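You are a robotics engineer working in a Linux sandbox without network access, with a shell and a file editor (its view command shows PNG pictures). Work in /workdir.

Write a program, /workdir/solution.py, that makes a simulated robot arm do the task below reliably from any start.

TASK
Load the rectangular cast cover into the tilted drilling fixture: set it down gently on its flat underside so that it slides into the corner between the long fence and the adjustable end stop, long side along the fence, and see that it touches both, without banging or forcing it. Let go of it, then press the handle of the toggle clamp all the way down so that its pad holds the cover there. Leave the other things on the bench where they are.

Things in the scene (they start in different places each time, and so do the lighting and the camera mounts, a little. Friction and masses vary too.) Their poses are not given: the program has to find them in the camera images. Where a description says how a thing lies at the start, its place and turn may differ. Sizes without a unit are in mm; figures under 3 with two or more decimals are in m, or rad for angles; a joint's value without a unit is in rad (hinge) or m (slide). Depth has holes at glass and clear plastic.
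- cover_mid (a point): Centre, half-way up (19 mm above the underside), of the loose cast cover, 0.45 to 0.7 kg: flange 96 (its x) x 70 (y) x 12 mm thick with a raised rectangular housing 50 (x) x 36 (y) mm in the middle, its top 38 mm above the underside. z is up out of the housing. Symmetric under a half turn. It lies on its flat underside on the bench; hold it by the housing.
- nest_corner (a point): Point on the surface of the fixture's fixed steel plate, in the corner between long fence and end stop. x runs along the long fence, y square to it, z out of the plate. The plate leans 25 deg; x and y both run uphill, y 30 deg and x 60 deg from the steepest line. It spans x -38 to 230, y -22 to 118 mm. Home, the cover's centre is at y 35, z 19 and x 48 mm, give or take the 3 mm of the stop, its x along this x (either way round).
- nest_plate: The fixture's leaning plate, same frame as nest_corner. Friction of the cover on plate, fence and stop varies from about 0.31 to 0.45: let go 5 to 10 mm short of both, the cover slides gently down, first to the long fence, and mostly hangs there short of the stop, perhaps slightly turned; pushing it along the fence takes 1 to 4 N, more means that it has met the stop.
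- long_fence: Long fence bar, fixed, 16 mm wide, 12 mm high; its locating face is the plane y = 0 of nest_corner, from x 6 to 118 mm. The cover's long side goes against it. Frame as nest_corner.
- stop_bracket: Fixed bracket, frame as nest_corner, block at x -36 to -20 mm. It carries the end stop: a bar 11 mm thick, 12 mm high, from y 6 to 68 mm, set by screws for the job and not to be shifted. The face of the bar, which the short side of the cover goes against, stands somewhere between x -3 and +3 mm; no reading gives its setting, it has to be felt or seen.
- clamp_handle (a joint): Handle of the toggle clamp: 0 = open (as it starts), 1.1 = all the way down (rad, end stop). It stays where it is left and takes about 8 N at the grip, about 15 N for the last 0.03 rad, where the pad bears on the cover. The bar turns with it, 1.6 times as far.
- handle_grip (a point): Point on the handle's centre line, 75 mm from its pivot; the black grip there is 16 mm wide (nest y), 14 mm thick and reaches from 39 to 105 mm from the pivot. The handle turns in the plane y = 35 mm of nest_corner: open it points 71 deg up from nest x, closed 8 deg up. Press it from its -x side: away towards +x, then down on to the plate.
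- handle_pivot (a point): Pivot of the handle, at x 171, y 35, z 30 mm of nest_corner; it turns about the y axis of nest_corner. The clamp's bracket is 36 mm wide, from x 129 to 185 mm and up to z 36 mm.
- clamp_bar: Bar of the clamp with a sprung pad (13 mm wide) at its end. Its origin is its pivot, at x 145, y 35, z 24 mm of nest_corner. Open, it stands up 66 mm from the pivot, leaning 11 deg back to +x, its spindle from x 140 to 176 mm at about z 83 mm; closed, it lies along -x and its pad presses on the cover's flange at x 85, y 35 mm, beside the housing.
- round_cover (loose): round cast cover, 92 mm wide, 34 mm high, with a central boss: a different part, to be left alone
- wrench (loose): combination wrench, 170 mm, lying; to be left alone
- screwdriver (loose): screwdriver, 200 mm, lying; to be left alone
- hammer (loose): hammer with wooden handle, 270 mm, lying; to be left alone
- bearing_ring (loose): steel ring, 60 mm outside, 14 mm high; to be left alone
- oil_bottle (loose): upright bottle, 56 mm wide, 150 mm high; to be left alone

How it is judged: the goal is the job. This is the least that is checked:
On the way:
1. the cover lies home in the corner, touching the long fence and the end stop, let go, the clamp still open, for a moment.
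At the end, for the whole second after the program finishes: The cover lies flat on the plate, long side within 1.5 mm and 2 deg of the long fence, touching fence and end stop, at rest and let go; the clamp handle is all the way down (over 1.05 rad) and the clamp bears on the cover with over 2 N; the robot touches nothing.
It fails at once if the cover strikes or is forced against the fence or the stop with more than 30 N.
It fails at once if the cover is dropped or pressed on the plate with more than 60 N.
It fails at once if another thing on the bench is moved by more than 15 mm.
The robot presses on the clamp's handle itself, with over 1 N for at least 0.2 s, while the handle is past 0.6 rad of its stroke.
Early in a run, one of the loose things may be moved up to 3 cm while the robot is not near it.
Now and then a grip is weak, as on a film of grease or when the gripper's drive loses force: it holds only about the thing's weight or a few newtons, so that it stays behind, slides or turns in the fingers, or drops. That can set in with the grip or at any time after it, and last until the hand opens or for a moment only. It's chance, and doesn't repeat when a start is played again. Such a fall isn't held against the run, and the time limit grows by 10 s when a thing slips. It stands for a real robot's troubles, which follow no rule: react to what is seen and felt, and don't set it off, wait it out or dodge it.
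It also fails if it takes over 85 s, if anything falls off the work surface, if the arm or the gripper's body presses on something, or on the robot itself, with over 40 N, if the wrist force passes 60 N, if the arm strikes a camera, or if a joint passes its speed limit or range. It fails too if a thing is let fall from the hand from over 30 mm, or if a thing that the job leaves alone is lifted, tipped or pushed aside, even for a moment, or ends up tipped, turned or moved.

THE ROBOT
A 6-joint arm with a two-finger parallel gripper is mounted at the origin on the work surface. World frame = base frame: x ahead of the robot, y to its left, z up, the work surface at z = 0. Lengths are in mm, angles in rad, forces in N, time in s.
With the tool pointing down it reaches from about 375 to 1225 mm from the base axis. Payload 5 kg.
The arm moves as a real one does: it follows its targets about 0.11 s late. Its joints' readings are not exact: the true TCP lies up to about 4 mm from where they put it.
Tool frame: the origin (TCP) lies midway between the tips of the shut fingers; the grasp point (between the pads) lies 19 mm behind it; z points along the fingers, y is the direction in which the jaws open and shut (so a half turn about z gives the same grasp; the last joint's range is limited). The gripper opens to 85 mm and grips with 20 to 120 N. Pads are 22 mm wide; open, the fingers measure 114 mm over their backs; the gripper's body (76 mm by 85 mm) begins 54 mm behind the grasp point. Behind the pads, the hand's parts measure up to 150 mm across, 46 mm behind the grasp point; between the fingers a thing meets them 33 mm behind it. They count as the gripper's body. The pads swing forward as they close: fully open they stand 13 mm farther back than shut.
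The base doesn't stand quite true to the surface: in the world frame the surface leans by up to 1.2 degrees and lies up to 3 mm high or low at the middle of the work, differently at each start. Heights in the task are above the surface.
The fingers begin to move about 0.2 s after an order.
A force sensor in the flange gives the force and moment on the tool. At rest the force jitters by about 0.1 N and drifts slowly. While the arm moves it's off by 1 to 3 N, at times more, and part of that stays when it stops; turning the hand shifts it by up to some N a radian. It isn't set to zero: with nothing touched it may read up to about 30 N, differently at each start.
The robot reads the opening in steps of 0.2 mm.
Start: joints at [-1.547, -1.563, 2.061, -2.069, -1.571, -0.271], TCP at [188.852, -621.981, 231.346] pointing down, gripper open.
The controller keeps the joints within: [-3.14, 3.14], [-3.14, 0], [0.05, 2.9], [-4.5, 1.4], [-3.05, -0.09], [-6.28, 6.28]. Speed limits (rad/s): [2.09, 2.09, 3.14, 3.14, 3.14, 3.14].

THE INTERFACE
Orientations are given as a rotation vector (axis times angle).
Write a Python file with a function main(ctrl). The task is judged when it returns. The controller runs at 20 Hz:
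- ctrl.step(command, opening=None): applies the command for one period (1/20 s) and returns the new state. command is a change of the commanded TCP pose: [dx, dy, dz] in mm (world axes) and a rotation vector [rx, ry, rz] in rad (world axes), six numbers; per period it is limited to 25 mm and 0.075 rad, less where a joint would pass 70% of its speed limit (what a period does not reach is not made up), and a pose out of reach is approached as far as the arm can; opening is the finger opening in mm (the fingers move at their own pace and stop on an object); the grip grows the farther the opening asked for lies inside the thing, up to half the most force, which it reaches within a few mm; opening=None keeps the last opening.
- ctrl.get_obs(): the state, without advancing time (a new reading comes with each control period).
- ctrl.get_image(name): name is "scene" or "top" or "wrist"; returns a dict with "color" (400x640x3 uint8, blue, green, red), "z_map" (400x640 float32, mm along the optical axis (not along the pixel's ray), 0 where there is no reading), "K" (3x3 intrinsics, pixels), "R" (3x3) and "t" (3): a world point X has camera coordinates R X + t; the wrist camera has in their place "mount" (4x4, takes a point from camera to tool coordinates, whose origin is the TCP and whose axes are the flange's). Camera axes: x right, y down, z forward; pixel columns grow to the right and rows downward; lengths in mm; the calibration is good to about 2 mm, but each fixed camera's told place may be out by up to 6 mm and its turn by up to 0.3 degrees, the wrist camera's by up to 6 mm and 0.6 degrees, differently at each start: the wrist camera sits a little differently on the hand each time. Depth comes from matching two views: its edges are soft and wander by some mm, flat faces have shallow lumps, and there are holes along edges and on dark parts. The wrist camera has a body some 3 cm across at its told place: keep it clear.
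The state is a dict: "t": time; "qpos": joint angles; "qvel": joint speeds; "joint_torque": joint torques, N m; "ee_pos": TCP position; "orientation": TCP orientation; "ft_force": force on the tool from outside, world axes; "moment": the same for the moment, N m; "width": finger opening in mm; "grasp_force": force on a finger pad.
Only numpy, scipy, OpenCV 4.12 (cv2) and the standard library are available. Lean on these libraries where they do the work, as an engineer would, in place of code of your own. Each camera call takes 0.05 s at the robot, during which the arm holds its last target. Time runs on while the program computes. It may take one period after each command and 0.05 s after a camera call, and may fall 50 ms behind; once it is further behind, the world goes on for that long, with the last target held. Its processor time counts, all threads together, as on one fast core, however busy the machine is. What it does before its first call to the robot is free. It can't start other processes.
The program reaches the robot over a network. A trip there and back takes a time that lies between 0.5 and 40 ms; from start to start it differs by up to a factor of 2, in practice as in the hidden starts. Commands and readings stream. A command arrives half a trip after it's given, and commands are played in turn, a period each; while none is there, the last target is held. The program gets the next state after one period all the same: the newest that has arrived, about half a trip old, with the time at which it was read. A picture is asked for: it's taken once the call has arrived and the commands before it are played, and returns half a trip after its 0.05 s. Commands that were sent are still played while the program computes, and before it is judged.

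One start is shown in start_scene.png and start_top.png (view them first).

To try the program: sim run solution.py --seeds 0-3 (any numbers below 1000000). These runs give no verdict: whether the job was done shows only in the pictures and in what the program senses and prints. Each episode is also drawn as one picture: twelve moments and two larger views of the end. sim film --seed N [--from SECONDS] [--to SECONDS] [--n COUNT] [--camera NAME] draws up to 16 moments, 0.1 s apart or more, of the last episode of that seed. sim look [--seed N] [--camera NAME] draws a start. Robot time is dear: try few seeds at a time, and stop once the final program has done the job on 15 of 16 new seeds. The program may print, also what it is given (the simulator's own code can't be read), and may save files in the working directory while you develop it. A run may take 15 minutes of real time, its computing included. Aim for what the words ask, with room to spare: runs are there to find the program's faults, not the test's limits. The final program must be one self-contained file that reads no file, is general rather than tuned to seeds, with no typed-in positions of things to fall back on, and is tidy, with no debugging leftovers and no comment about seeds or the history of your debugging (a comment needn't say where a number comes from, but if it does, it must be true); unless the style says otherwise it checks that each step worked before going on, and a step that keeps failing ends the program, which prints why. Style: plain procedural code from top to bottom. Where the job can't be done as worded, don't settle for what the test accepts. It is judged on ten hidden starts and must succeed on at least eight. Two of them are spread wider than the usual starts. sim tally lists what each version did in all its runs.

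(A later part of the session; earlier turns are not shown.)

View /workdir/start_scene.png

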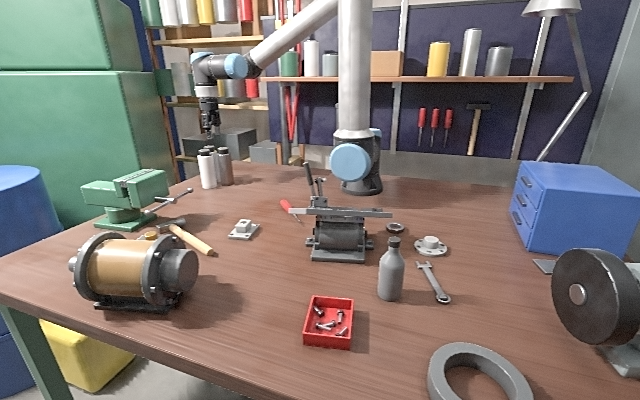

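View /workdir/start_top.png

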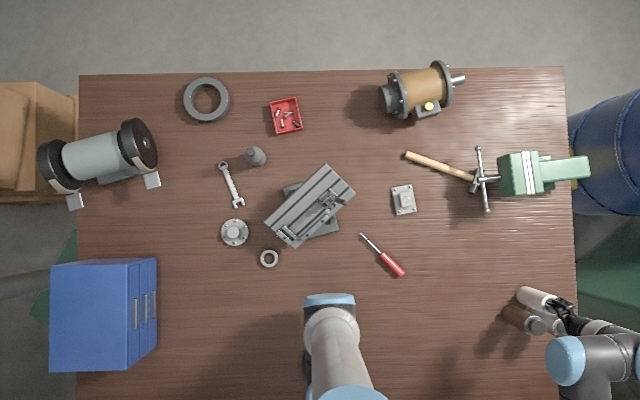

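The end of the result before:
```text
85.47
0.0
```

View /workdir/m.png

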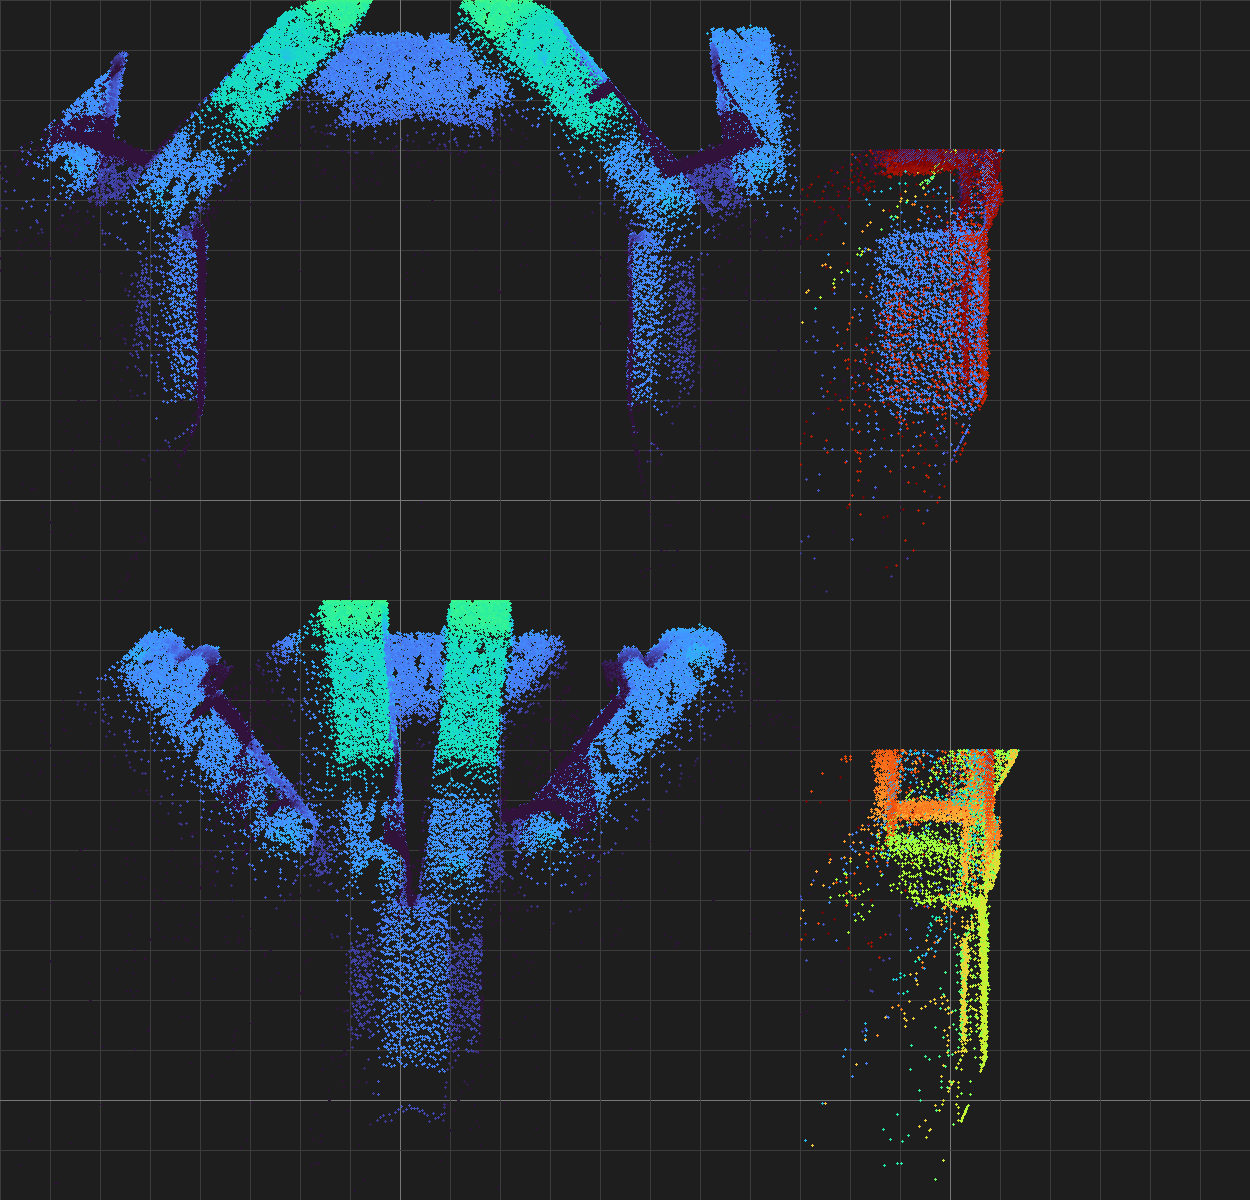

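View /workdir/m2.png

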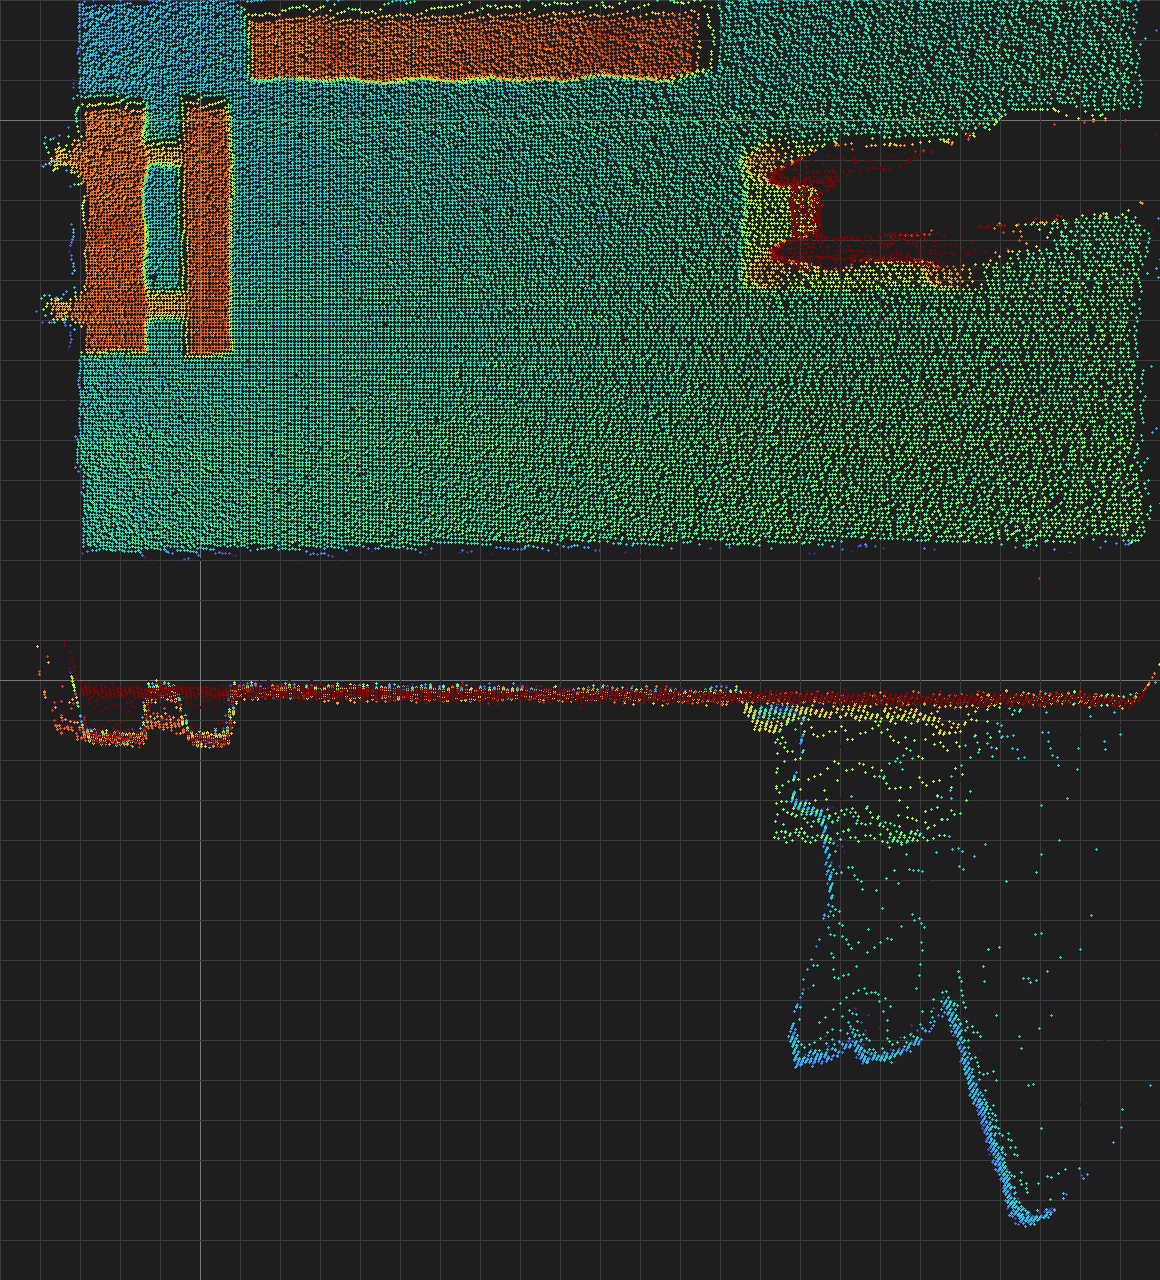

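```bash
cd /workdir; cat > solution.py <<'E'
"""Load the cast cover into the tilted drilling fixture and close the toggle clamp.

Lengths are in mm. A pose is a 4x4 matrix. The nest frame is nest_corner; the cover's frame has
its origin in the middle of its underside. A block is (x0, x1, y0, y1, z_bottom, z_top).
"""
import cv2
import numpy as np
from scipy.optimize import least_squares
from scipy.spatial.transform import Rotation

FLANGE = (-48, 48, -35, 35, 0, 12)
HOUSING = (-25, 25, -18, 18, 12, 38)
PLATE = (-38, 230, -22, 118, -20, 0)
OPEN_PLATE = (5, 228, 0, 116, -20, 0)
FENCE = (6, 118, -16, 0, 0, 12)
BRACKET = (-36, -20, 6, 68, 0, 12)
STOP = (-11, 0, 6, 68, 0, 12)
PLATE_LEAN = np.radians(25)
HANDLE_PIVOT = np.array([171.0, 35.0, 30.0])
HANDLE_OPEN, HANDLE_SHUT = np.radians(71), np.radians(8)
HANDLE_HALF_THICKNESS = 7
PRESS_RADIUS = 88

PERIOD = 0.05
PAD_HALF_WIDTH = 11
GRIP_HEIGHT = 16            # TCP above the cover's underside
WIDE, STRADDLE, GRIP, SHUT = 85, 56, 24, 0    # finger openings
SET_DOWN_GAP = (5, 3)       # short of the stop and of the fence
CLAMP_KEEP_OUT = 135        # radius round the open clamp that the carried cover stays out of
TRIES = 4

# Commanded TCP pose, and the correction of the wrist camera's place in tool coordinates.
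arm = {"pose": np.eye(4), "camera_shift": np.zeros(3)}


# ---------------------------------------------------------------- poses

def pose(xyz=(0, 0, 0), rotvec=(0, 0, 0)):
    result = np.eye(4)
    result[:3, :3] = Rotation.from_rotvec(rotvec).as_matrix()
    result[:3, 3] = xyz
    return result


def to_world(frame, points):
    return np.asarray(points) @ frame[:3, :3].T + frame[:3, 3]


def to_frame(frame, points):
    return (np.asarray(points) - frame[:3, 3]) @ frame[:3, :3]


def relative(frame, other):
    return np.linalg.inv(frame) @ other


def heading(frame):
    return np.arctan2(frame[1, 0], frame[0, 0])


def tilt(frame):
    return np.arccos(np.clip(abs(frame[2, 2]), 0, 1))


def wrap(angle):
    return (angle + np.pi) % (2 * np.pi) - np.pi


def half_turn(frame):
    return frame @ pose(rotvec=(0, 0, np.pi))


def hand_at(frame, xyz, lean=0.0):
    """Tool pose pointing down the frame's z, camera on the -x side, leaning that way by `lean`."""
    return frame @ pose(xyz, (0, np.pi - lean, 0))


def tool_pose(obs):
    return pose(obs["ee_pos"], obs["orientation"])


# ---------------------------------------------------------------- seeing

def camera_points(image):
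    depth = cv2.medianBlur(image["z_map"], 3)
    depth[depth <= 0] = np.nan
    rows, cols = np.indices(depth.shape, dtype=np.float32)
    k = image["K"]
    return np.dstack([(cols - k[0, 2]) / k[0, 0] * depth, (rows - k[1, 2]) / k[1, 1] * depth, depth])


def top_points(ctrl):
    image = ctrl.get_image("top")
    points = (camera_points(image) - image["t"]) @ image["R"]
    return points[np.isfinite(points[..., 2])]


def wrist_view(ctrl):
    """World points per pixel (NaN on the hand and in holes) and the camera's place."""
    obs = ctrl.get_obs()
    image = ctrl.get_image("wrist")
    mount = pose(arm["camera_shift"]) @ image["mount"]
    points = to_world(mount, camera_points(image)[:, 120:520])
    x, y, z = np.moveaxis(points, 2, 0)
    fingers = (abs(x) < PAD_HALF_WIDTH + 4) & (abs(y) > obs["width"] / 2 - 1) & (z < 1)
    points[cv2.dilate(((z < -33) | fingers).astype(np.uint8), np.ones((7, 7))) > 0] = np.nan
    tool = tool_pose(obs)
    return to_world(tool, points), to_world(tool, mount[:3, 3])


def calibrate_wrist_camera(ctrl):
    """Correct the camera's told place so that the open pads appear where they are."""
    image = ctrl.get_image("wrist")
    points = to_world(image["mount"], camera_points(image)).reshape(-1, 3)
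    points = points[(abs(points[:, 0]) < 22) & (abs(points[:, 1]) < 62) & (points[:, 2] < 5)]
    pads = []
    for side in (-1, 1):
        finger = points[(side * points[:, 1] > 30) & (points[:, 2] > -42)]
        if len(finger) < 200:
            raise RuntimeError("the wrist camera does not see the fingers")
        face_x = np.percentile(finger[:, 0], 90)
        face = finger[abs(finger[:, 0] - face_x) < 0.8]
        pads.append([face_x, np.median(face[:, 1]), np.percentile(face[:, 2], 99)])
    # The tips stand 13 mm back when open; their last 2 mm blur away in the depth.
    shift = np.array([PAD_HALF_WIDTH, 0, -15]) - np.mean(pads, axis=0)
    if np.linalg.norm(shift) > 12:
        raise RuntimeError("the fingers are not where the wrist camera should see them")
    arm["camera_shift"] = shift


def outside(block, points):
    """Signed distance of the points from the block's outline, seen along z."""
    x0, x1, y0, y1 = block[:4]
    x, y = points[..., 0], points[..., 1]
    return np.maximum(np.maximum(x0 - x, x - x1), np.maximum(y0 - y, y - y1))


def above_tops(points, blocks, margin):
    """The points over the blocks' top faces, away from edges, with z measured from that face."""
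    found = []
    for block in blocks:
        keep = outside(block, points) < -margin
        for other in blocks:
            if other[5] > block[5]:
                keep &= outside(other, points) > margin
        found.append(points[keep] - [0, 0, block[5]])
    return found


def level(frame, points, bands):
    """Shift and tilt the frame on to the plane of the points (given in it), in narrowing bands."""
    if len(points) < 30:
        return frame
    design = np.c_[points[:, :2], np.ones(len(points))]
    plane = np.array([0, 0, np.median(points[:, 2])])
    for band in bands:
        near = abs(points[:, 2] - design @ plane) < band
        if near.sum() >= 30:
            plane = np.linalg.lstsq(design[near], points[near, 2], rcond=None)[0]
    return frame @ pose((0, 0, plane[2]), (np.arctan(plane[1]), -np.arctan(plane[0]), 0))


def height_map(points, area, cell):
    """Mean height per cell of area = (x0, x1, y0, y1), rows along x, and where it is known."""
    x0, x1, y0, y1 = area
    shape = (int((x1 - x0) / cell) + 1, int((y1 - y0) / cell) + 1)
    points = points[outside(area, points) < -cell]
    cells = np.ravel_multi_index(np.rint((points[:, :2] - [x0, y0]) / cell).astype(int).T, shape)
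    count, total = (
        cv2.GaussianBlur(np.bincount(cells, w, np.prod(shape)).reshape(shape).astype(np.float32), (3, 3), 0.6)
        for w in (None, points[:, 2]))
    return total / np.maximum(count, 1e-6), (count > 0.02).astype(np.float32)


def search(frame, points, blocks, area, angles, avoid=()):
    """Pose, on the frame's plane and within the area, at which the blocks best fit the points."""
    cell, rim = 3, 8
    reach = int((np.abs(np.array(blocks)[:, :4]).max() * 1.25 + rim) / cell)
    x0, x1, y0, y1 = np.array(area) + cell * reach * np.array([-1, 1, -1, 1])
    height, known = height_map(to_frame(frame, points), (x0, x1, y0, y1), cell)
    height = np.clip(height, -15, 60)
    grid = np.dstack([*(np.indices((2 * reach + 1,) * 2) - reach) * cell, np.zeros((2 * reach + 1,) * 2)])
    best = (np.inf, frame)
    for angle in angles:
        local = to_frame(pose(rotvec=(0, 0, angle)), grid)
        model = np.max([np.clip(0.5 - outside(b, local) / cell, 0, 1) * b[5] for b in blocks], axis=0)
        window = np.any([outside(b, local) < rim for b in blocks], axis=0)
        seen, squares, cross, model_squares = (
            cv2.matchTemplate(a, b.astype(np.float32), cv2.TM_CCORR) for a, b in
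            ((known, window), (known * height ** 2, window), (known * height, model), (known, model ** 2)))
        misfit = (squares - 2 * cross + model_squares) / np.maximum(model_squares, 1)
        misfit[(seen < 0.6 * window.sum()) | (model_squares < 0.6 * np.sum(model ** 2))] = np.inf
        for place in avoid:
            row, col = ((to_frame(frame, place)[:2] - [area[0], area[2]]) / cell).astype(int)
            misfit[max(row - 12, 0):row + 13, max(col - 12, 0):col + 13] = np.inf
        row, col = np.unravel_index(misfit.argmin(), misfit.shape)
        if misfit[row, col] < best[0]:
            best = misfit[row, col], frame @ pose((area[0] + row * cell, area[2] + col * cell, 0), (0, 0, angle))
    return best[1]


def edge_samples(points, eye, block, gate):
    """Where the surface steps down through the block's half height, near its outline.

    Each sample comes with the point of its ray at the block's top: a wall that faces the camera
    is at the sample itself, a hidden wall under that second point.
    """
    middle = (block[4] + block[5]) / 2
    samples = []
    for a, b in ((points[1:], points[:-1]), (points[:, 1:], points[:, :-1])):
        for high, low in ((a, b), (b, a)):
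            crossing = (high[..., 2] >= middle) & (low[..., 2] < middle)
            high, low = high[crossing], low[crossing]
            sample = high + (low - high) * (high[:, 2:] - middle) / (high[:, 2:] - low[:, 2:])
            high_top, low_top, top = (eye + (p - eye) * (block[5] - eye[2]) / (p[:, 2:] - eye[2])
                                      for p in (high, low, sample))
            keep = outside(block, low_top) > outside(block, high_top)
            keep &= abs(np.minimum(outside(block, sample), outside(block, top))) < gate
            samples.append(np.stack([sample[keep], top[keep]], axis=1))
    return np.concatenate(samples)


def align(frame, view, blocks, gate):
    """Slide and turn the frame in its plane on to the blocks' edges; also the share that fit."""
    points, eye = to_frame(frame, view[0]), to_frame(frame, view[1])
    samples = [edge_samples(points, eye, block, gate) for block in blocks]
    if sum(map(len, samples)) < 40:
        return frame, 0.0

    def misfit(q):
        moved = pose((q[0], q[1], 0), (0, 0, q[2] / 50))
        return np.concatenate([outside(b, to_frame(moved, s)).min(axis=1) for b, s in zip(blocks, samples)])

    fit = least_squares(misfit, np.zeros(3), loss="soft_l1", f_scale=0.7, max_nfev=15)
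    return frame @ pose((fit.x[0], fit.x[1], 0), (0, 0, fit.x[2] / 50)), np.mean(abs(fit.fun) < 1.5)


def view_points(view):
    points = view[0][::2, ::2]
    return points[np.isfinite(points[..., 2])]


def fit_cover(view, cover):
    """The cover's pose refined from a guess, or None if what is there is not the upright cover."""
    points = view_points(view)
    points = points[np.linalg.norm(points - to_world(cover, (0, 0, 19)), axis=1) < 80]
    for bands, gate in (((15, 8, 4, 2), 12), ((6, 3, 1.5), 6), ((3, 1.5), 3)):
        cover = level(cover, np.vstack(above_tops(to_frame(cover, points), (FLANGE, HOUSING), 4)), bands)
        cover, edge_share = align(cover, view, (FLANGE, HOUSING), gate)
    tops = above_tops(to_frame(cover, points), (FLANGE, HOUSING), 3)
    if edge_share > 0.7 and all(len(top) > 25 and np.mean(abs(top[:, 2]) < 2) > 0.75 for top in tops):
        return cover
    return None


def find_bench(points):
    points = points[(outside((300, 900, -500, 500), points) < 0) & (abs(points[:, 2]) < 30)]
    return level(np.eye(4), points[::4], (20, 10, 6, 6))


def rough_nest(points):
    """The nest frame from the top camera: the largest patch that leans as the plate does."""
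    area, cell = (280, 980, -560, 560), 4
    height, _ = height_map(points, area, cell)
    slope = np.arctan(np.hypot(*np.gradient(cv2.GaussianBlur(height, (0, 0), 2), cell)))
    leaning = (abs(slope - PLATE_LEAN) < 0.13) & (height > 45)
    leaning = cv2.morphologyEx(leaning.astype(np.uint8), cv2.MORPH_OPEN, np.ones((5, 5)))
    count, labels, stats, _ = cv2.connectedComponentsWithStats(leaning)
    if count < 2:
        raise RuntimeError("the top camera shows no leaning plate")
    rows, cols = np.nonzero(labels == 1 + stats[1:, cv2.CC_STAT_AREA].argmax())
    patch = np.c_[area[0] + rows * cell, area[2] + cols * cell, height[rows, cols]]
    normal = np.linalg.svd(patch - patch.mean(axis=0), full_matrices=False)[2][2]
    normal *= np.sign(normal[2])
    uphill = np.array([0, 0, 1]) - normal * normal[2]
    x_axis = Rotation.from_rotvec(-np.pi / 3 * normal).apply(uphill / np.linalg.norm(uphill))
    nest = pose(patch.mean(axis=0))
    nest[:3, :3] = np.c_[x_axis, np.cross(normal, x_axis), normal]
    # Lay the plate's outline over what lies in its plane.
    local = to_frame(nest, points)
    local[:, 2] = 20.0 * ((local[:, 2] > -10) & (local[:, 2] < 60))
    half_x, half_y = (PLATE[1] - PLATE[0]) / 2, (PLATE[3] - PLATE[2]) / 2
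    centre = search(np.eye(4), local, [(-half_x, half_x, -half_y, half_y, 0, 20)], (-100, 100, -60, 60),
                    np.radians(np.arange(-12, 13, 3)))
    return nest @ centre @ pose((-half_x - PLATE[0], -half_y - PLATE[2], 0))


def fit_nest(view, nest):
    """The nest frame refined from a wrist view and the x of the stop's face, or None."""
    points = view_points(view)
    nest = level(nest, above_tops(to_frame(nest, points), [OPEN_PLATE], 10)[0], (12, 5, 2, 1.5))
    nest = search(nest, points, (FENCE, BRACKET, STOP), (-24, 24, -24, 24), np.radians(np.arange(-6, 7, 2)))
    for gate in (5, 2.5):
        nest = level(nest, above_tops(to_frame(nest, points), [OPEN_PLATE], 4)[0], (3, 1.5))
        nest, edge_share = align(nest, view, (FENCE, BRACKET), gate)
    bar, bar_share = align(nest, view, [STOP], 4.5)
    stop_x = to_world(relative(nest, bar), (0, 37, 0))[0]
    if edge_share > 0.7 and bar_share > 0.6 and abs(stop_x) < 4.5 and abs(tilt(nest) - PLATE_LEAN) < 0.06:
        return nest, stop_x
    return None


def handle_angle(view, nest):
    """Angle of the handle's grip above the nest's x, or None if it is not seen."""
    offset = to_frame(nest, view_points(view)) - HANDLE_PIVOT
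    radius = np.hypot(offset[:, 0], offset[:, 2])
    grip = (abs(offset[:, 1]) < 5) & (radius > 68) & (radius < 100) & (offset[:, 0] > 10) & (offset[:, 2] > 0)
    if grip.sum() < 8:
        return None
    return np.median(np.arctan2(offset[grip, 2], offset[grip, 0]) - HANDLE_HALF_THICKNESS / radius[grip])


# ---------------------------------------------------------------- moving

def command(ctrl, target, opening=None):
    turn = Rotation.from_matrix(target[:3, :3] @ arm["pose"][:3, :3].T).as_rotvec()
    shift = target[:3, 3] - arm["pose"][:3, 3]
    arm["pose"] = target
    return ctrl.step(np.r_[shift, turn], opening)


def hold(ctrl, periods, opening=None):
    """Stand still; returns the mean force over the last periods."""
    forces = [command(ctrl, arm["pose"], opening)["ft_force"] for _ in range(periods)]
    return np.mean(forces[-2:], axis=0)


def settle(ctrl):
    for _ in range(14):
        obs = command(ctrl, arm["pose"])
        if np.linalg.norm(obs["ee_pos"] - arm["pose"][:3, 3]) < 0.15 and abs(obs["qvel"]).max() < 0.015:
            break


def set_fingers(ctrl, opening):
    """Order an opening and wait until the fingers stand still; returns their width."""
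    widths = []
    while len(widths) < 40 and (len(widths) < 9 or np.ptp(widths[-3:]) > 0.25):
        widths.append(command(ctrl, arm["pose"], opening)["width"])
    return widths[-1]


def move(ctrl, target, via=(), speed=350, opening=None):
    """Move smoothly through free space, by way of the via points, and come to rest."""
    start = arm["pose"]
    path = np.array([start[:3, 3], *via, target[:3, 3]])
    along = np.r_[0, np.cumsum(np.linalg.norm(np.diff(path, axis=0), axis=1))]
    # Turn the short way round, unless that would wind the last joint up.
    spin = wrap(heading(target) - heading(start))
    swing = wrap(np.arctan2(path[-1, 1], path[-1, 0]) - np.arctan2(path[0, 1], path[0, 0]))
    last_joint = ctrl.get_obs()["qpos"][5] + swing - spin
    if abs(last_joint) > 5.7:
        spin += 2 * np.pi * np.sign(last_joint)
    lean = Rotation.from_matrix((pose(rotvec=(0, 0, -spin)) @ target)[:3, :3] @ start[:3, :3].T).as_rotvec()
    duration = max(np.pi / 2 * along[-1] / speed, np.pi / 2 * np.hypot(spin, np.linalg.norm(lean)) / 1.3,
                   np.sqrt(along[-1] / 300), 0.2)
    forces = [ctrl.get_obs()["ft_force"]]
    for s in (1 - np.cos(np.linspace(0, np.pi, int(duration / PERIOD) + 2)[1:])) / 2:
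        step = pose(rotvec=(0, 0, s * spin)) @ pose(rotvec=s * lean) @ start
        step[:3, 3] = [np.interp(s * along[-1], along, path[:, i]) for i in range(3)]
        obs = command(ctrl, step, opening)
        forces = forces[-6:] + [obs["ft_force"]]
        if np.linalg.norm(forces[-1] - forces[0]) > 22:
            command(ctrl, tool_pose(obs))
            raise RuntimeError("the hand ran into something")
    settle(ctrl)
    if np.linalg.norm(ctrl.get_obs()["ee_pos"] - target[:3, 3]) > 3:
        raise RuntimeError("the arm did not reach its target")


def shift(ctrl, offset, speed=350, opening=None):
    move(ctrl, pose(offset) @ arm["pose"], speed=speed, opening=opening)


def go_over(ctrl, target, height, opening=None):
    """Move to the target by way of a safe height, turning the hand up there."""
    if arm["pose"][2, 3] < height - 5:
        shift(ctrl, (0, 0, height - arm["pose"][2, 3]), opening=opening)
    move(ctrl, pose((0, 0, max(height - target[2, 3], 0))) @ target, speed=450, opening=opening)
    if target[2, 3] < height:
        move(ctrl, target)


def feel(ctrl, direction, quick, slow, force, quick_speed=20, slow_speed=4):
    """Advance `quick` mm and then up to `slow` mm more, until a steady force resists.

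    Returns whether one did.
    """
    direction = direction / np.linalg.norm(direction)
    unloaded = hold(ctrl, 2)
    start = arm["pose"]
    travelled = 0.0
    while travelled < quick + slow:
        travelled += PERIOD * np.clip(4 * (quick - travelled), slow_speed, quick_speed)
        obs = command(ctrl, pose(travelled * direction) @ start)
        if (unloaded - obs["ft_force"]) @ direction > force:
            # Take back the travel that the arm has not yet made.
            travelled = min(travelled, (obs["ee_pos"] - start[:3, 3]) @ direction + 0.2)
            command(ctrl, pose(travelled * direction) @ start)
            if (unloaded - hold(ctrl, 4)) @ direction > 0.7 * force:
                return True
            quick = min(quick, travelled)
    return False


# ---------------------------------------------------------------- the steps of the job

def safe_height(nest):
    """TCP height that clears the open clamp and the things on the bench."""
    return to_world(nest, HANDLE_PIVOT + (35, 0, 105))[2] + 45


def survey_pose(nest):
    return hand_at(nest, (80, 40, 125))


def survey_nest(ctrl, nest):
    for _ in range(TRIES):
        found = fit_nest(wrist_view(ctrl), nest)
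        if found:
            return found
        hold(ctrl, 2)
    raise RuntimeError("the fence and the stop were not recognised")


def choose_end(cover, nest, obstacles):
    """Of the two ways to take the cover, the one with less turning, if the camera has room."""
    def cost(option):
        camera = to_world(hand_at(option, (0, 0, GRIP_HEIGHT)), (67, 20, -143))
        high = obstacles[obstacles[:, 2] > camera[2] - 40]
        room = np.linalg.norm(high[:, :2] - camera[:2], axis=1).min(initial=np.inf)
        return abs(wrap(heading(option) - heading(nest))) + max(60 - room, 0)
    return min((cover, half_turn(cover)), key=cost)


def find_on_bench(ctrl, bench, nest, points):
    """Find the cover in the top camera's points, hover over it and measure it from there."""
    rejected = []
    for _ in range(3):
        guess = search(bench, points, (FLANGE, HOUSING), (280, 900, -620, 620),
                       np.radians(np.arange(0, 180, 12)), rejected)
        guess = choose_end(guess, nest, points)
        go_over(ctrl, hand_at(guess, (0, 0, 120)), safe_height(nest), WIDE)
        view = wrist_view(ctrl)
        cover = fit_cover(view, search(guess, view_points(view), (FLANGE, HOUSING), (-51, 51, -51, 51),
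                                       np.radians(np.arange(-90, 90, 7.5))))
        if cover is not None:
            return cover
        rejected.append(guess[:3, 3])
    raise RuntimeError("the cover was not found lying upright on the bench")


def find_on_plate(ctrl, nest):
    """The cover's pose if it lies upright on the fixture, else None."""
    view = wrist_view(ctrl)
    cover = fit_cover(view, search(nest, view_points(view), (FLANGE, HOUSING), (-10, 200, -10, 110),
                                   np.radians(np.arange(-90, 90, 7.5))))
    return half_turn(cover) if cover is not None and relative(nest, cover)[0, 0] < 0 else cover


def holding(ctrl):
    return abs(ctrl.get_obs()["width"] - (HOUSING[3] - HOUSING[2])) < 3


def cover_in_hand(ctrl, expected):
    """The cover's pose in tool coordinates, or None if it is not seen between the pads."""
    tool = tool_pose(ctrl.get_obs())
    cover = fit_cover(wrist_view(ctrl), tool @ expected) if holding(ctrl) else None
    if cover is None or to_frame(tool, to_world(cover, (0, 0, HOUSING[5])))[2] > -3:
        return None
    return relative(tool, cover)


def let_go(ctrl, rise):
    if set_fingers(ctrl, STRADDLE) < STRADDLE - 5:
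        raise RuntimeError("the fingers did not open")
    shift(ctrl, -rise * arm["pose"][:3, 2])


def pick_up(ctrl, cover):
    """Grip the housing and lift it a little; returns its pose in the hand, None if the grip failed."""
    up = cover[:3, 2]
    move(ctrl, hand_at(cover, (0, 0, 55)), opening=STRADDLE)
    if feel(ctrl, -up, 55 - GRIP_HEIGHT, 0, 8, quick_speed=50, slow_speed=12):
        shift(ctrl, 80 * up)
        return None
    settle(ctrl)
    set_fingers(ctrl, GRIP)
    expected = relative(arm["pose"], cover)
    if holding(ctrl):
        shift(ctrl, 20 * up, speed=60)
        held = cover_in_hand(ctrl, expected)
        if held is not None and held[2, 3] - expected[2, 3] < 4 and tilt(held) < 0.08:
            return held
        if holding(ctrl):
            feel(ctrl, -up, 0, 20, 4, slow_speed=10)
    let_go(ctrl, 100)
    return None


def carry(ctrl, nest, target):
    """Carry the cover level, round the robot's side of the clamp, and tilt it over the nest."""
    height = max(to_world(nest, (PLATE[1], PLATE[3], 0))[2] + GRIP_HEIGHT + 20, target[2, 3])
    start = arm["pose"][:3, 3]
    if np.linalg.norm(start[:2] - target[:2, 3]) > 80:
        shift(ctrl, (0, 0, max(height - start[2], 0)))
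        clamp = to_world(nest, (180, 35, 95))
        around = pose((clamp[0], clamp[1], height), (0, 0, heading(nest)))
        first, last = to_frame(around, [start, target[:3, 3]])[:, :2]
        corners = [first, (0, -CLAMP_KEEP_OUT), last] if first[0] > 0 else [first, last]
        route = np.vstack([np.linspace(a, b, 12, endpoint=False) for a, b in zip(corners, corners[1:])])
        route = cv2.blur(route, (1, 7), borderType=cv2.BORDER_REPLICATE)[3:-2]
        route *= np.maximum(CLAMP_KEEP_OUT / np.linalg.norm(route, axis=1, keepdims=True), 1)
        move(ctrl, hand_at(around, (*last, 0)), via=to_world(around, np.c_[route, np.zeros(len(route))]))
    if holding(ctrl):
        move(ctrl, target)


def set_down(ctrl, nest, stop_x, held):
    """Bring the held cover to the plate, a little short of fence and stop, and let it slide."""
    def hand_for(height):
        place = (stop_x + FLANGE[1] + SET_DOWN_GAP[0], FLANGE[3] + SET_DOWN_GAP[1], height)
        return nest @ pose(place) @ np.linalg.inv(held)

    carry(ctrl, nest, hand_for(45))
    for height in (16, None):
        seen = cover_in_hand(ctrl, held)
        if seen is None:
            break
        held = seen
        move(ctrl, hand_for(height or 14), speed=80)
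    if holding(ctrl):
        height = relative(nest, arm["pose"] @ held)[2, 3]
        if not feel(ctrl, -nest[:3, 2], height - 3, 20, 5) and holding(ctrl):
            raise RuntimeError("the plate was not felt under the cover")
    set_fingers(ctrl, STRADDLE)
    hold(ctrl, 6)
    shift(ctrl, (100 - to_frame(nest, arm["pose"][:3, 3])[2]) * nest[:3, 2])
    move(ctrl, survey_pose(nest), opening=WIDE)


def gaps(nest, stop_x, cover):
    """Distances of the cover's middle from home along x, y and z, and its turn from the fence."""
    local = relative(nest, cover)
    return local[:3, 3] - (stop_x + FLANGE[1], FLANGE[3], 0), heading(local)


def in_nest(nest, stop_x, cover):
    """Whether the cover lies flat between fence, stop and clamp, where pushing takes it home."""
    (x, y, z), turn = gaps(nest, stop_x, cover)
    return -3 < x < 18 and -3 < y < 15 and abs(z) < 2.5 and abs(turn) < 0.2 and tilt(relative(nest, cover)) < 0.05


def is_home(nest, stop_x, cover):
    (x, y, _), turn = gaps(nest, stop_x, cover)
    return in_nest(nest, stop_x, cover) and abs(x) < 1.3 and abs(y) < 1.3 and abs(turn) < 0.025


def push_home(ctrl, nest, stop_x, cover):
    """Push the cover to the fence with one pad, then along it with the shut fingers.

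    Returns whether both the fence and the stop were felt.
    """
    (gap_x, gap_y, _), _ = gaps(nest, stop_x, cover)
    x, y, _ = relative(nest, cover)[:3, 3]
    along, across, up = nest[:3, :3].T
    move(ctrl, hand_at(nest, (x, y, 55)), opening=STRADDLE)
    move(ctrl, hand_at(nest, (x, y, GRIP_HEIGHT)), speed=80)
    play = STRADDLE / 2 - HOUSING[3]
    at_fence = feel(ctrl, -across, play + gap_y - 2.5, 7, 5)
    move(ctrl, hand_at(nest, (x, FLANGE[3], GRIP_HEIGHT)), speed=80)
    shift(ctrl, 40 * up)

    # The hand leans away from the open clamp and meets the housing's upper edge.
    lean, tip_height, clearance = np.radians(10), 24, 6
    x += HOUSING[1] + PAD_HALF_WIDTH / np.cos(lean) + (HOUSING[5] - tip_height) * np.tan(lean) + clearance
    move(ctrl, hand_at(nest, (x - 6, FLANGE[3] + 1, 56), lean), opening=SHUT)
    set_fingers(ctrl, SHUT)
    move(ctrl, hand_at(nest, (x, FLANGE[3] + 1, tip_height), lean), speed=80)
    at_stop = feel(ctrl, -along - 0.1 * across, clearance + gap_x - 3, 8, 7)
    shift(ctrl, 3 * along)
    shift(ctrl, -50 * arm["pose"][:3, 2])
    move(ctrl, survey_pose(nest), opening=WIDE)
    return at_fence and at_stop


def hand_on_handle(nest, angle):
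    """Tool pose with the edge of the fingertips on the grip of a handle standing at the angle."""
    edge = to_world(pose(HANDLE_PIVOT, (0, -angle, 0)), (PRESS_RADIUS, 0, HANDLE_HALF_THICKNESS))
    return hand_at(nest, edge - (PAD_HALF_WIDTH, 0, 0))


def press_handle(ctrl, nest, angle):
    """Swing the handle down from the angle; returns whether it was felt to reach its end stop."""
    angle += 0.1
    up = nest[:3, 2]
    move(ctrl, hand_at(nest, (to_frame(nest, hand_on_handle(nest, angle)[:3, 3])[0], 35, 150)), opening=SHUT)
    set_fingers(ctrl, SHUT)
    move(ctrl, hand_on_handle(nest, angle), speed=100)
    unloaded = hold(ctrl, 2)
    while angle > HANDLE_SHUT + 0.1:
        angle -= 0.3 * PERIOD
        obs = command(ctrl, hand_on_handle(nest, angle))
        if np.linalg.norm(obs["ft_force"] - unloaded) > 30:
            move(ctrl, hand_on_handle(nest, angle + 0.15))
            raise RuntimeError("the clamp's handle jams before the end of its stroke")
    at_end = feel(ctrl, -up, 3, 13, 25, unloaded=unloaded)
    return at_end


def do_job(ctrl):
    arm["pose"] = tool_pose(ctrl.get_obs())
    calibrate_wrist_camera(ctrl)
    points = top_points(ctrl)
    bench = find_bench(points)
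    nest = rough_nest(points)


def main(ctrl):
    try:
        do_job(ctrl)
    except RuntimeError as reason:
        print("Stopped:", reason)
E
cat > probe2.py <<'E'
import pickle,os
def main(ctrl):
    D={'obs':ctrl.get_obs(),'top':ctrl.get_image('top'),'wrist':ctrl.get_image('wrist')}
    import time
    pickle.dump(D,open('/workdir/d/s_%d.pkl'%(time.time_ns()%10**12),'wb'))
E
sim run probe2.py --seeds 0-19 | tail -3; ls d
cat > t1.py <<'E'
import pickle,glob,time,numpy as np,cv2
from solution import *
class C:
    def __init__(s,D): s.D=D
    def get_image(s,n): return s.D[n]
    def get_obs(s): return s.D['obs']
np.set_printoptions(precision=2,suppress=True)
ims=[]
for f in sorted(glob.glob('d/s_*.pkl')):
    D=pickle.load(open(f,'rb'));c=C(D);t0=time.process_time()
    calibrate_wrist_camera(c);P=top_points(c);b=find_bench(P);n=rough_nest(P);t1=time.process_time()
    g=search(b,P,(FLANGE,HOUSING),(280,900,-620,620),np.radians(np.arange(0,180,12)));t2=time.process_time()
    print(arm['camera_shift'],n[:3,3],np.degrees([heading(n),tilt(n)]),g[:3,3],round(t1-t0,2),round(t2-t1,2))
    im=D['top'];img=im['color'].copy()
    for T,B in((n,PLATE),(g,FLANGE)):
        X=to_world(T,[(B[0],B[2],B[5]),(B[1],B[2],B[5]),(B[1],B[3],B[5]),(B[0],B[3],B[5])])@im['R'].T+im['t'];X=X@im['K'].T
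        cv2.polylines(img,[np.rint(X[:,:2]/X[:,2:]).astype(np.int32)],True,(0,255,0))
    ims.append(img[90:320,160:520])
cv2.imwrite('m.png',np.vstack([np.hstack(ims[i:i+4]) for i in range(0,20,4)]))
D=pickle.load(open('d/p1.pkl','rb'));P=top_points(C(D));n=rough_nest(P);b=find_bench(P)
calibrate_wrist_camera(C({'wrist':D['views'][0][0]}))
for i,(im,o) in enumerate(D['views']):
    t0=time.process_time();v=wrist_view(C({'wrist':im,'obs':o}))
    if i<2:
        g=search(b,P,(FLANGE,HOUSING),(280,900,-620,620),np.radians(np.arange(0,180,12)));t0=time.process_time()
        r=fit_cover(v,search(g,view_points(v),(FLANGE,HOUSING),(-51,51,-51,51),np.radians(np.arange(-90,90,7.5))));print(r[:3,3],np.degrees([heading(r),tilt(r)]))
    else:
        r=fit_nest(v,n)
        if r: print(r[0][:3,3],np.degrees([heading(r[0]),tilt(r[0])]),r[1],relative(n,r[0])[:3,3],handle_angle(v,r[0]))
    print(time.process_time()-t0)
E
OMP_NUM_THREADS=1 python3 t1.py
```

View /workdir/m.png

```text
seed 19: ran (1.41 s)
  peaks (forces smoothed over 0.04 s; joint_speed as a share of its limit): {'wrist_N': 0.03, 'joint_speed': 0.0}
20 run
p0_0.pkl
p1.pkl
s_455131873689.pkl
s_455375905654.pkl
s_455464646857.pkl
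s_455554615952.pkl
s_458318375269.pkl
s_458606999995.pkl
s_459227214289.pkl
s_459510474731.pkl
s_462022443668.pkl
s_462492286044.pkl
s_463389376506.pkl
s_463782585757.pkl
s_465998186622.pkl
s_466464689625.pkl
s_467573592138.pkl
s_467701818980.pkl
s_469766544417.pkl
s_470453962949.pkl
s_471019460473.pkl
s_471315740135.pkl
[ 4.21 -3.18  4.83] [514.2   87.64  82.28] [-80.58  25.05] [ 466.   -229.98   -0.07] 0.1 0.05
[ 5.13 -2.15  2.95] [612.83  53.06  85.11] [-77.19  24.81] [ 427.01 -343.98   -2.86] 0.08 0.05
[ 0.45 -1.73  6.03] [419.36 116.36  78.5 ] [-59.47  25.15] [ 432.93 -338.01   -3.26] 0.09 0.05
[3.06 2.62 4.96] [557.64   9.1   79.73] [-44.62  23.77] [ 444.9  -493.98    1.4 ] 0.07 0.05
[-0.38 -1.35 -1.05] [543.45  17.48  75.08] [-75.13  23.45] [ 588.96 -362.01   -3.66] 0.08 0.06
[-3.36 -2.71  1.56] [472.84  67.11  76.99] [-69.24  23.8 ] [499.   306.96   1.14] 0.08 0.05
[1.05 0.6  5.64] [447.1   62.09  79.33] [-71.88  24.79] [447.93 354.91   2.93] 0.08 0.05
[ 1.18 -3.06  7.22] [471.44 151.37  87.7 ] [-65.55  22.49] [441.96 460.     7.9 ] 0.09 0.05
[2.03 0.87 5.46] [496.02 159.44  85.51] [-52.51  23.59] [477.99 379.     5.41] 0.09 0.05
[ 0.69 -3.66  5.01] [445.01 -32.39  81.01] [-52.73  23.48] [378.96 306.97  -1.26] 0.08 0.05
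[4.21 2.37 0.47] [517.8  -28.42  83.25] [-75.4   23.85] [ 366.93 -382.95    0.98] 0.07 0.05
[ 5.58 -2.89  0.89] [604.6   22.32  75.02] [-79.69  24.91] [337.   435.99 -10.5 ] 0.08 0.04
[-1.5  -0.99  7.84] [423.48 162.98  73.2 ] [-73.39  24.96] [447.96 343.02  -7.06] 0.08 0.05
[ 1.1  -4.09  6.21] [570.9  174.61  83.5 ] [-69.19  23.34] [ 552.97 -364.98   -0.36] 0.07 0.04
[ 3.36 -2.67  3.71] [443.36 -39.92  81.56] [-50.14  24.77] [433.   430.    -2.94] 0.07 0.05
[-0.03  3.99  6.24] [503.37 112.56  79.46] [-75.5   24.11] [406.   261.95   1.97] 0.08 0.05
[ 3.81 -0.38  6.78] [413.61 112.82  83.42] [-65.77  24.2 ] [ 532.   -256.99    6.47] 0.08 0.05
[-2.81 -0.26  7.67] [566.28  53.83  76.84] [-66.23  23.58] [375.99 390.93   2.14] 0.08 0.05
[ 3.92 -2.19  7.73] [442.2  168.05  73.47] [-74.96  24.83] [528.9  453.96  -2.72] 0.08 0.05
[2.11 1.81 4.01] [532.91  26.69  76.4 ] [-76.36  24.38] [489.94 372.94  -0.18] 0.08 0.05
[ 463.18 -251.01   -1.88] [17.49  0.82]
0.08477102199999997
[ 463.58 -251.3    -1.81] [17.56  0.82]
0.07941814099999966
[511.2   79.42  81.83] [-79.19  24.55] 0.6858222477994702 [ 7.4 -4.7 -0.1] 1.231787902213661
0.05654870200000017
[511.8   79.47  82.2 ] [-79.05  24.56] 0.7407247157040411 [ 7.51 -4.02 -0.01] None
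0.062022083999999644
[512.33  80.01  82.47] [-79.03  24.58] 0.8514671749383003 [ 7.13 -3.32  0.08] None
0.062146763999999965
[512.29  80.22  82.36] [-79.03  24.61] 1.0145025611044012 [ 6.9  -3.35  0.02] None
0.06084793200000016
```

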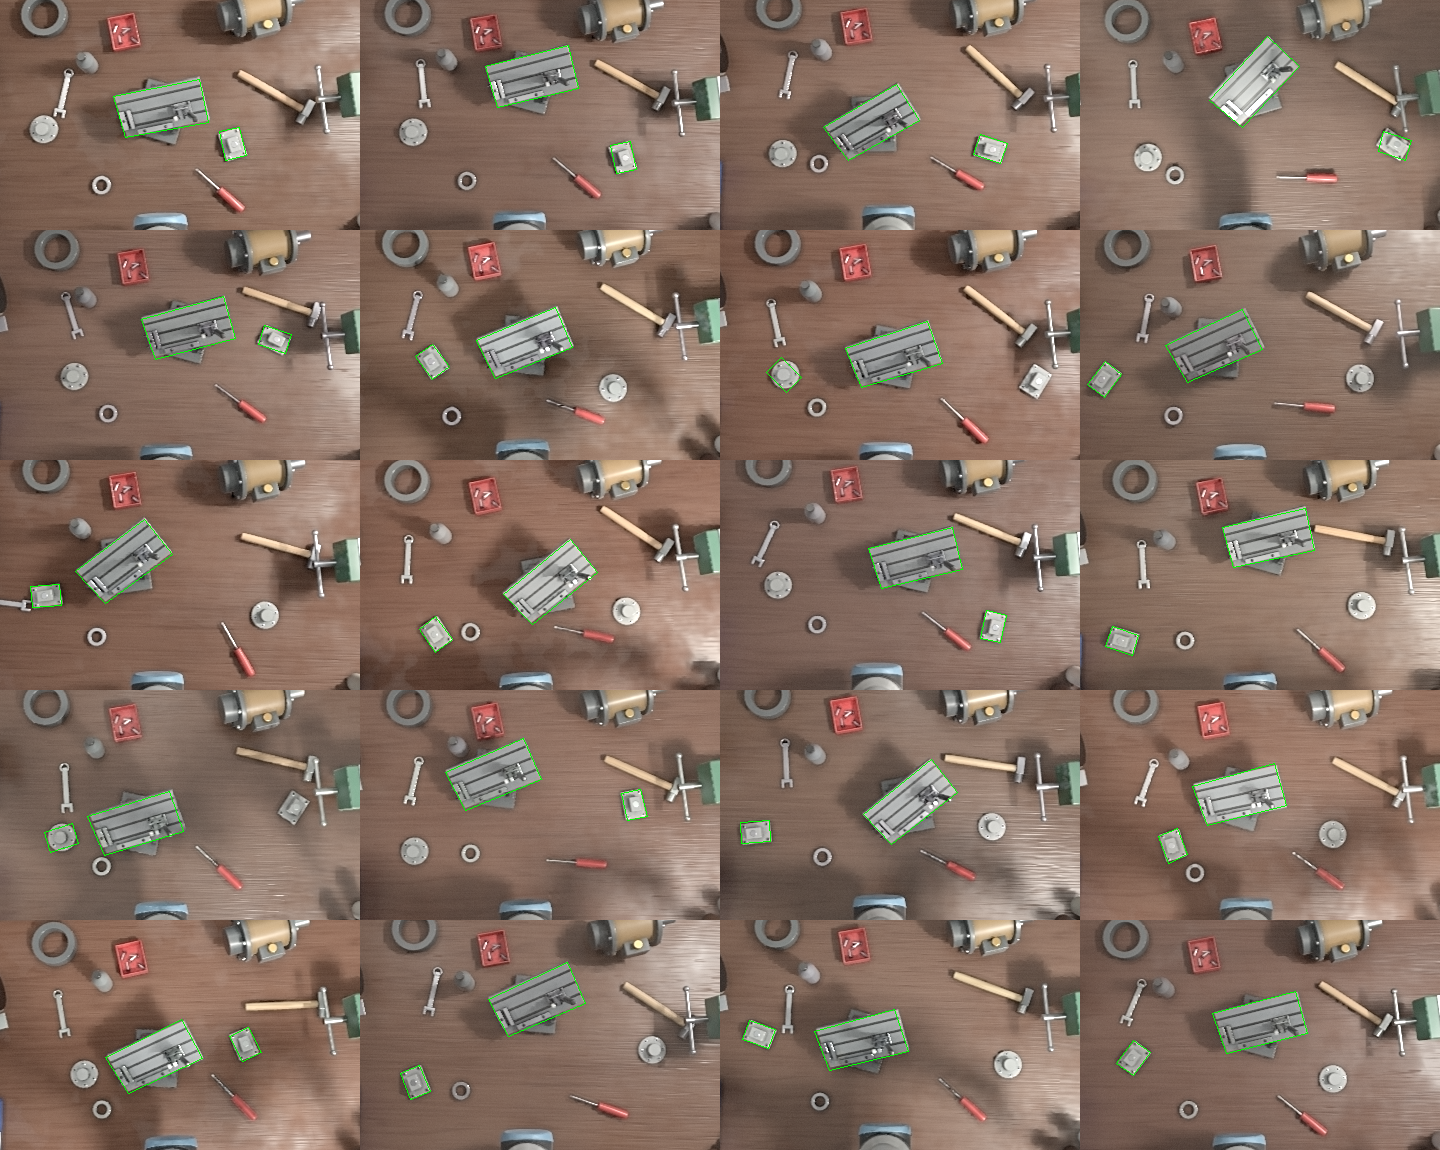

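```bash
cd /workdir; python3 - <<'E'
s=open('solution.py').read()
s=s.replace("def feel(ctrl, direction, quick, slow, force, quick_speed=20, slow_speed=4):","def feel(ctrl, direction, quick, slow, force, quick_speed=20, slow_speed=4, unloaded=None):")
s=s.replace("""    unloaded = hold(ctrl, 2)
    start = arm""","""    if unloaded is None:
        unloaded = hold(ctrl, 2)
    start = arm""")
open('solution.py','w').write(s)
E
cat > p3_tail.py <<'E'

import pickle,time
def main(ctrl):
    np.set_printoptions(precision=2,suppress=True,linewidth=150)
    log=[];views=[]
    class W:
        def step(s,c,o=None): r=ctrl.step(c,o);log.append((arm['pose'][:3,3].copy(),r));return r
        def get_obs(s): return ctrl.get_obs()
        def get_image(s,n): r=ctrl.get_image(n);views.append((n,r,ctrl.get_obs()));return r
    c=W()
    arm["pose"] = tool_pose(c.get_obs());calibrate_wrist_camera(c);print('shift',arm['camera_shift'])
    P=top_points(c);bench=find_bench(P);nest=rough_nest(P)
    go_over(c,survey_pose(nest),safe_height(nest)); nest,sx=survey_nest(c,nest);print(c.get_obs()['t'],sx)
    move(c,hand_at(nest,(45,35,25)),opening=0);set_fingers(c,0)
    X,Y,Z=nest[:3,:3].T
    n0=len(log);print(feel(c,-Z,17,16,8),'z',to_frame(nest,c.get_obs()['ee_pos']))
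    print(np.array([[to_frame(nest,p)[2],to_frame(nest,o['ee_pos'])[2],o['ft_force']@Z] for p,o in log[-14:]]).T)
    shift(c,4*Z)
    print(feel(c,-X,27,14,6),'x',to_frame(nest,c.get_obs()['ee_pos'])-[sx,0,0])
    print(np.array([[to_frame(nest,p)[0],to_frame(nest,o['ee_pos'])[0],o['ft_force']@X] for p,o in log[-14:]]).T)
    shift(c,30*X)
    print(feel(c,-Y,17,16,6),'y',to_frame(nest,c.get_obs()['ee_pos']))
    print(np.array([[to_frame(nest,p)[1],to_frame(nest,o['ee_pos'])[1],o['ft_force']@Y] for p,o in log[-14:]]).T)
    pickle.dump((views,log),open('/workdir/d/p3_%d.pkl'%(time.time_ns()%10**12),'wb'))
E
cat solution.py p3_tail.py > probe3.py; sim run probe3.py --seeds 0-2
```

```text
seed 0: stopped at 85.00 s: out of time (85.0 s, 0.12 s of it while the program computed)
  peaks (forces smoothed over 0.04 s; joint_speed as a share of its limit): {'wrist_N': 23.3, 'joint_speed': 0.33}
  printed:
    shift [ 4.26 -3.2   4.81]
    5.75 0.6852892123762083
    True z [45.02 35.07  2.69]
    [[  3.84   3.64   3.44   3.24   3.04   2.84   2.64   2.44   2.24   2.51   2.51   2.51   2.51   2.51]
     [  4.28   4.08   3.89   3.69   3.48   3.28   3.09   2.89   2.71   2.63   2.66   2.68   2.69   2.69]
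     [-19.82 -19.82 -20.12 -20.08 -19.76 -19.86 -19.96 -19.98 -10.51   5.82   1.82  -3.75  -5.17  -5.34]]
    True x [10.67 35.03  6.53]
    [[12.04 11.84 11.64 11.44 11.24 11.04 10.84 10.64 10.44 11.05 11.05 11.05 11.05 11.05]
     [12.49 12.28 12.09 11.89 11.69 11.49 11.36 11.3  11.25 11.2  11.32 11.34 11.36 11.36]
     [-4.42 -4.22 -4.49 -4.67 -4.78 -4.88 -1.88  0.55  2.6   4.8   2.72  0.89  0.46  0.29]]
seed 1: stopped at 85.00 s: out of time (85.0 s, 0.15 s of it while the program computed)
  peaks (forces smoothed over 0.04 s; joint_speed as a share of its limit): {'wrist_N': 31.04, 'joint_speed': 0.51}
  printed:
    shift [3.08 2.68 5.18]
    5.2583 2.753237853582547
    True z [45.04 35.03  2.59]
    [[ 3.64  3.44  3.24  3.04  2.84  2.64  2.44  2.24  2.04  2.36  2.36  2.36  2.36  2.36]
     [ 4.05  3.85  3.65  3.45  3.25  3.05  2.85  2.65  2.56  2.51  2.56  2.58  2.59  2.59]
     [-2.93 -3.17 -3.21 -3.05 -2.77 -2.67 -2.83  1.1  20.57 30.43 21.68 16.53 15.63 15.6 ]]
seed 2: stopped at 85.00 s: out of time (85.0 s, 0.13 s of it while the program computed)
  peaks (forces smoothed over 0.04 s; joint_speed as a share of its limit): {'wrist_N': 22.71, 'joint_speed': 0.3}
  printed:
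    shift [ 5.13 -2.08  3.29]
    5.6917 -2.7872124195084678
    True z [45.   35.03  2.95]
    [[  4.04   3.84   3.64   3.44   3.24   3.04   2.84   2.64   2.44   2.73   2.73   2.73   2.73   2.73]
     [  4.45   4.25   4.05   3.85   3.65   3.45   3.25   3.05   2.93   2.89   2.92   2.94   2.95   2.95]
     [-15.4  -15.39 -15.35 -15.28 -15.41 -15.08 -14.89 -15.11   1.88  10.22   3.77  -0.21  -0.75  -0.93]]
    True x [10.76 35.02  6.75]
    [[ 8.64  8.44  8.24  8.04  7.84  7.64  7.44  7.24  7.04  7.64  7.64  7.64  7.64  7.64]
     [ 9.05  8.86  8.65  8.45  8.25  8.06  7.95  7.89  7.84  7.8   7.94  7.96  7.97  7.97]
     [-0.87 -1.2  -1.21 -0.88 -0.93 -0.82  2.24  4.    6.24  7.4   5.15  3.55  3.31  3.31]]
seed 0 drawn, picture: /workdir/pics/film_25_0.png
seed 1 drawn, picture: /workdir/pics/film_25_1.png
seed 2 drawn, picture: /workdir/pics/film_25_2.png
3 run
```

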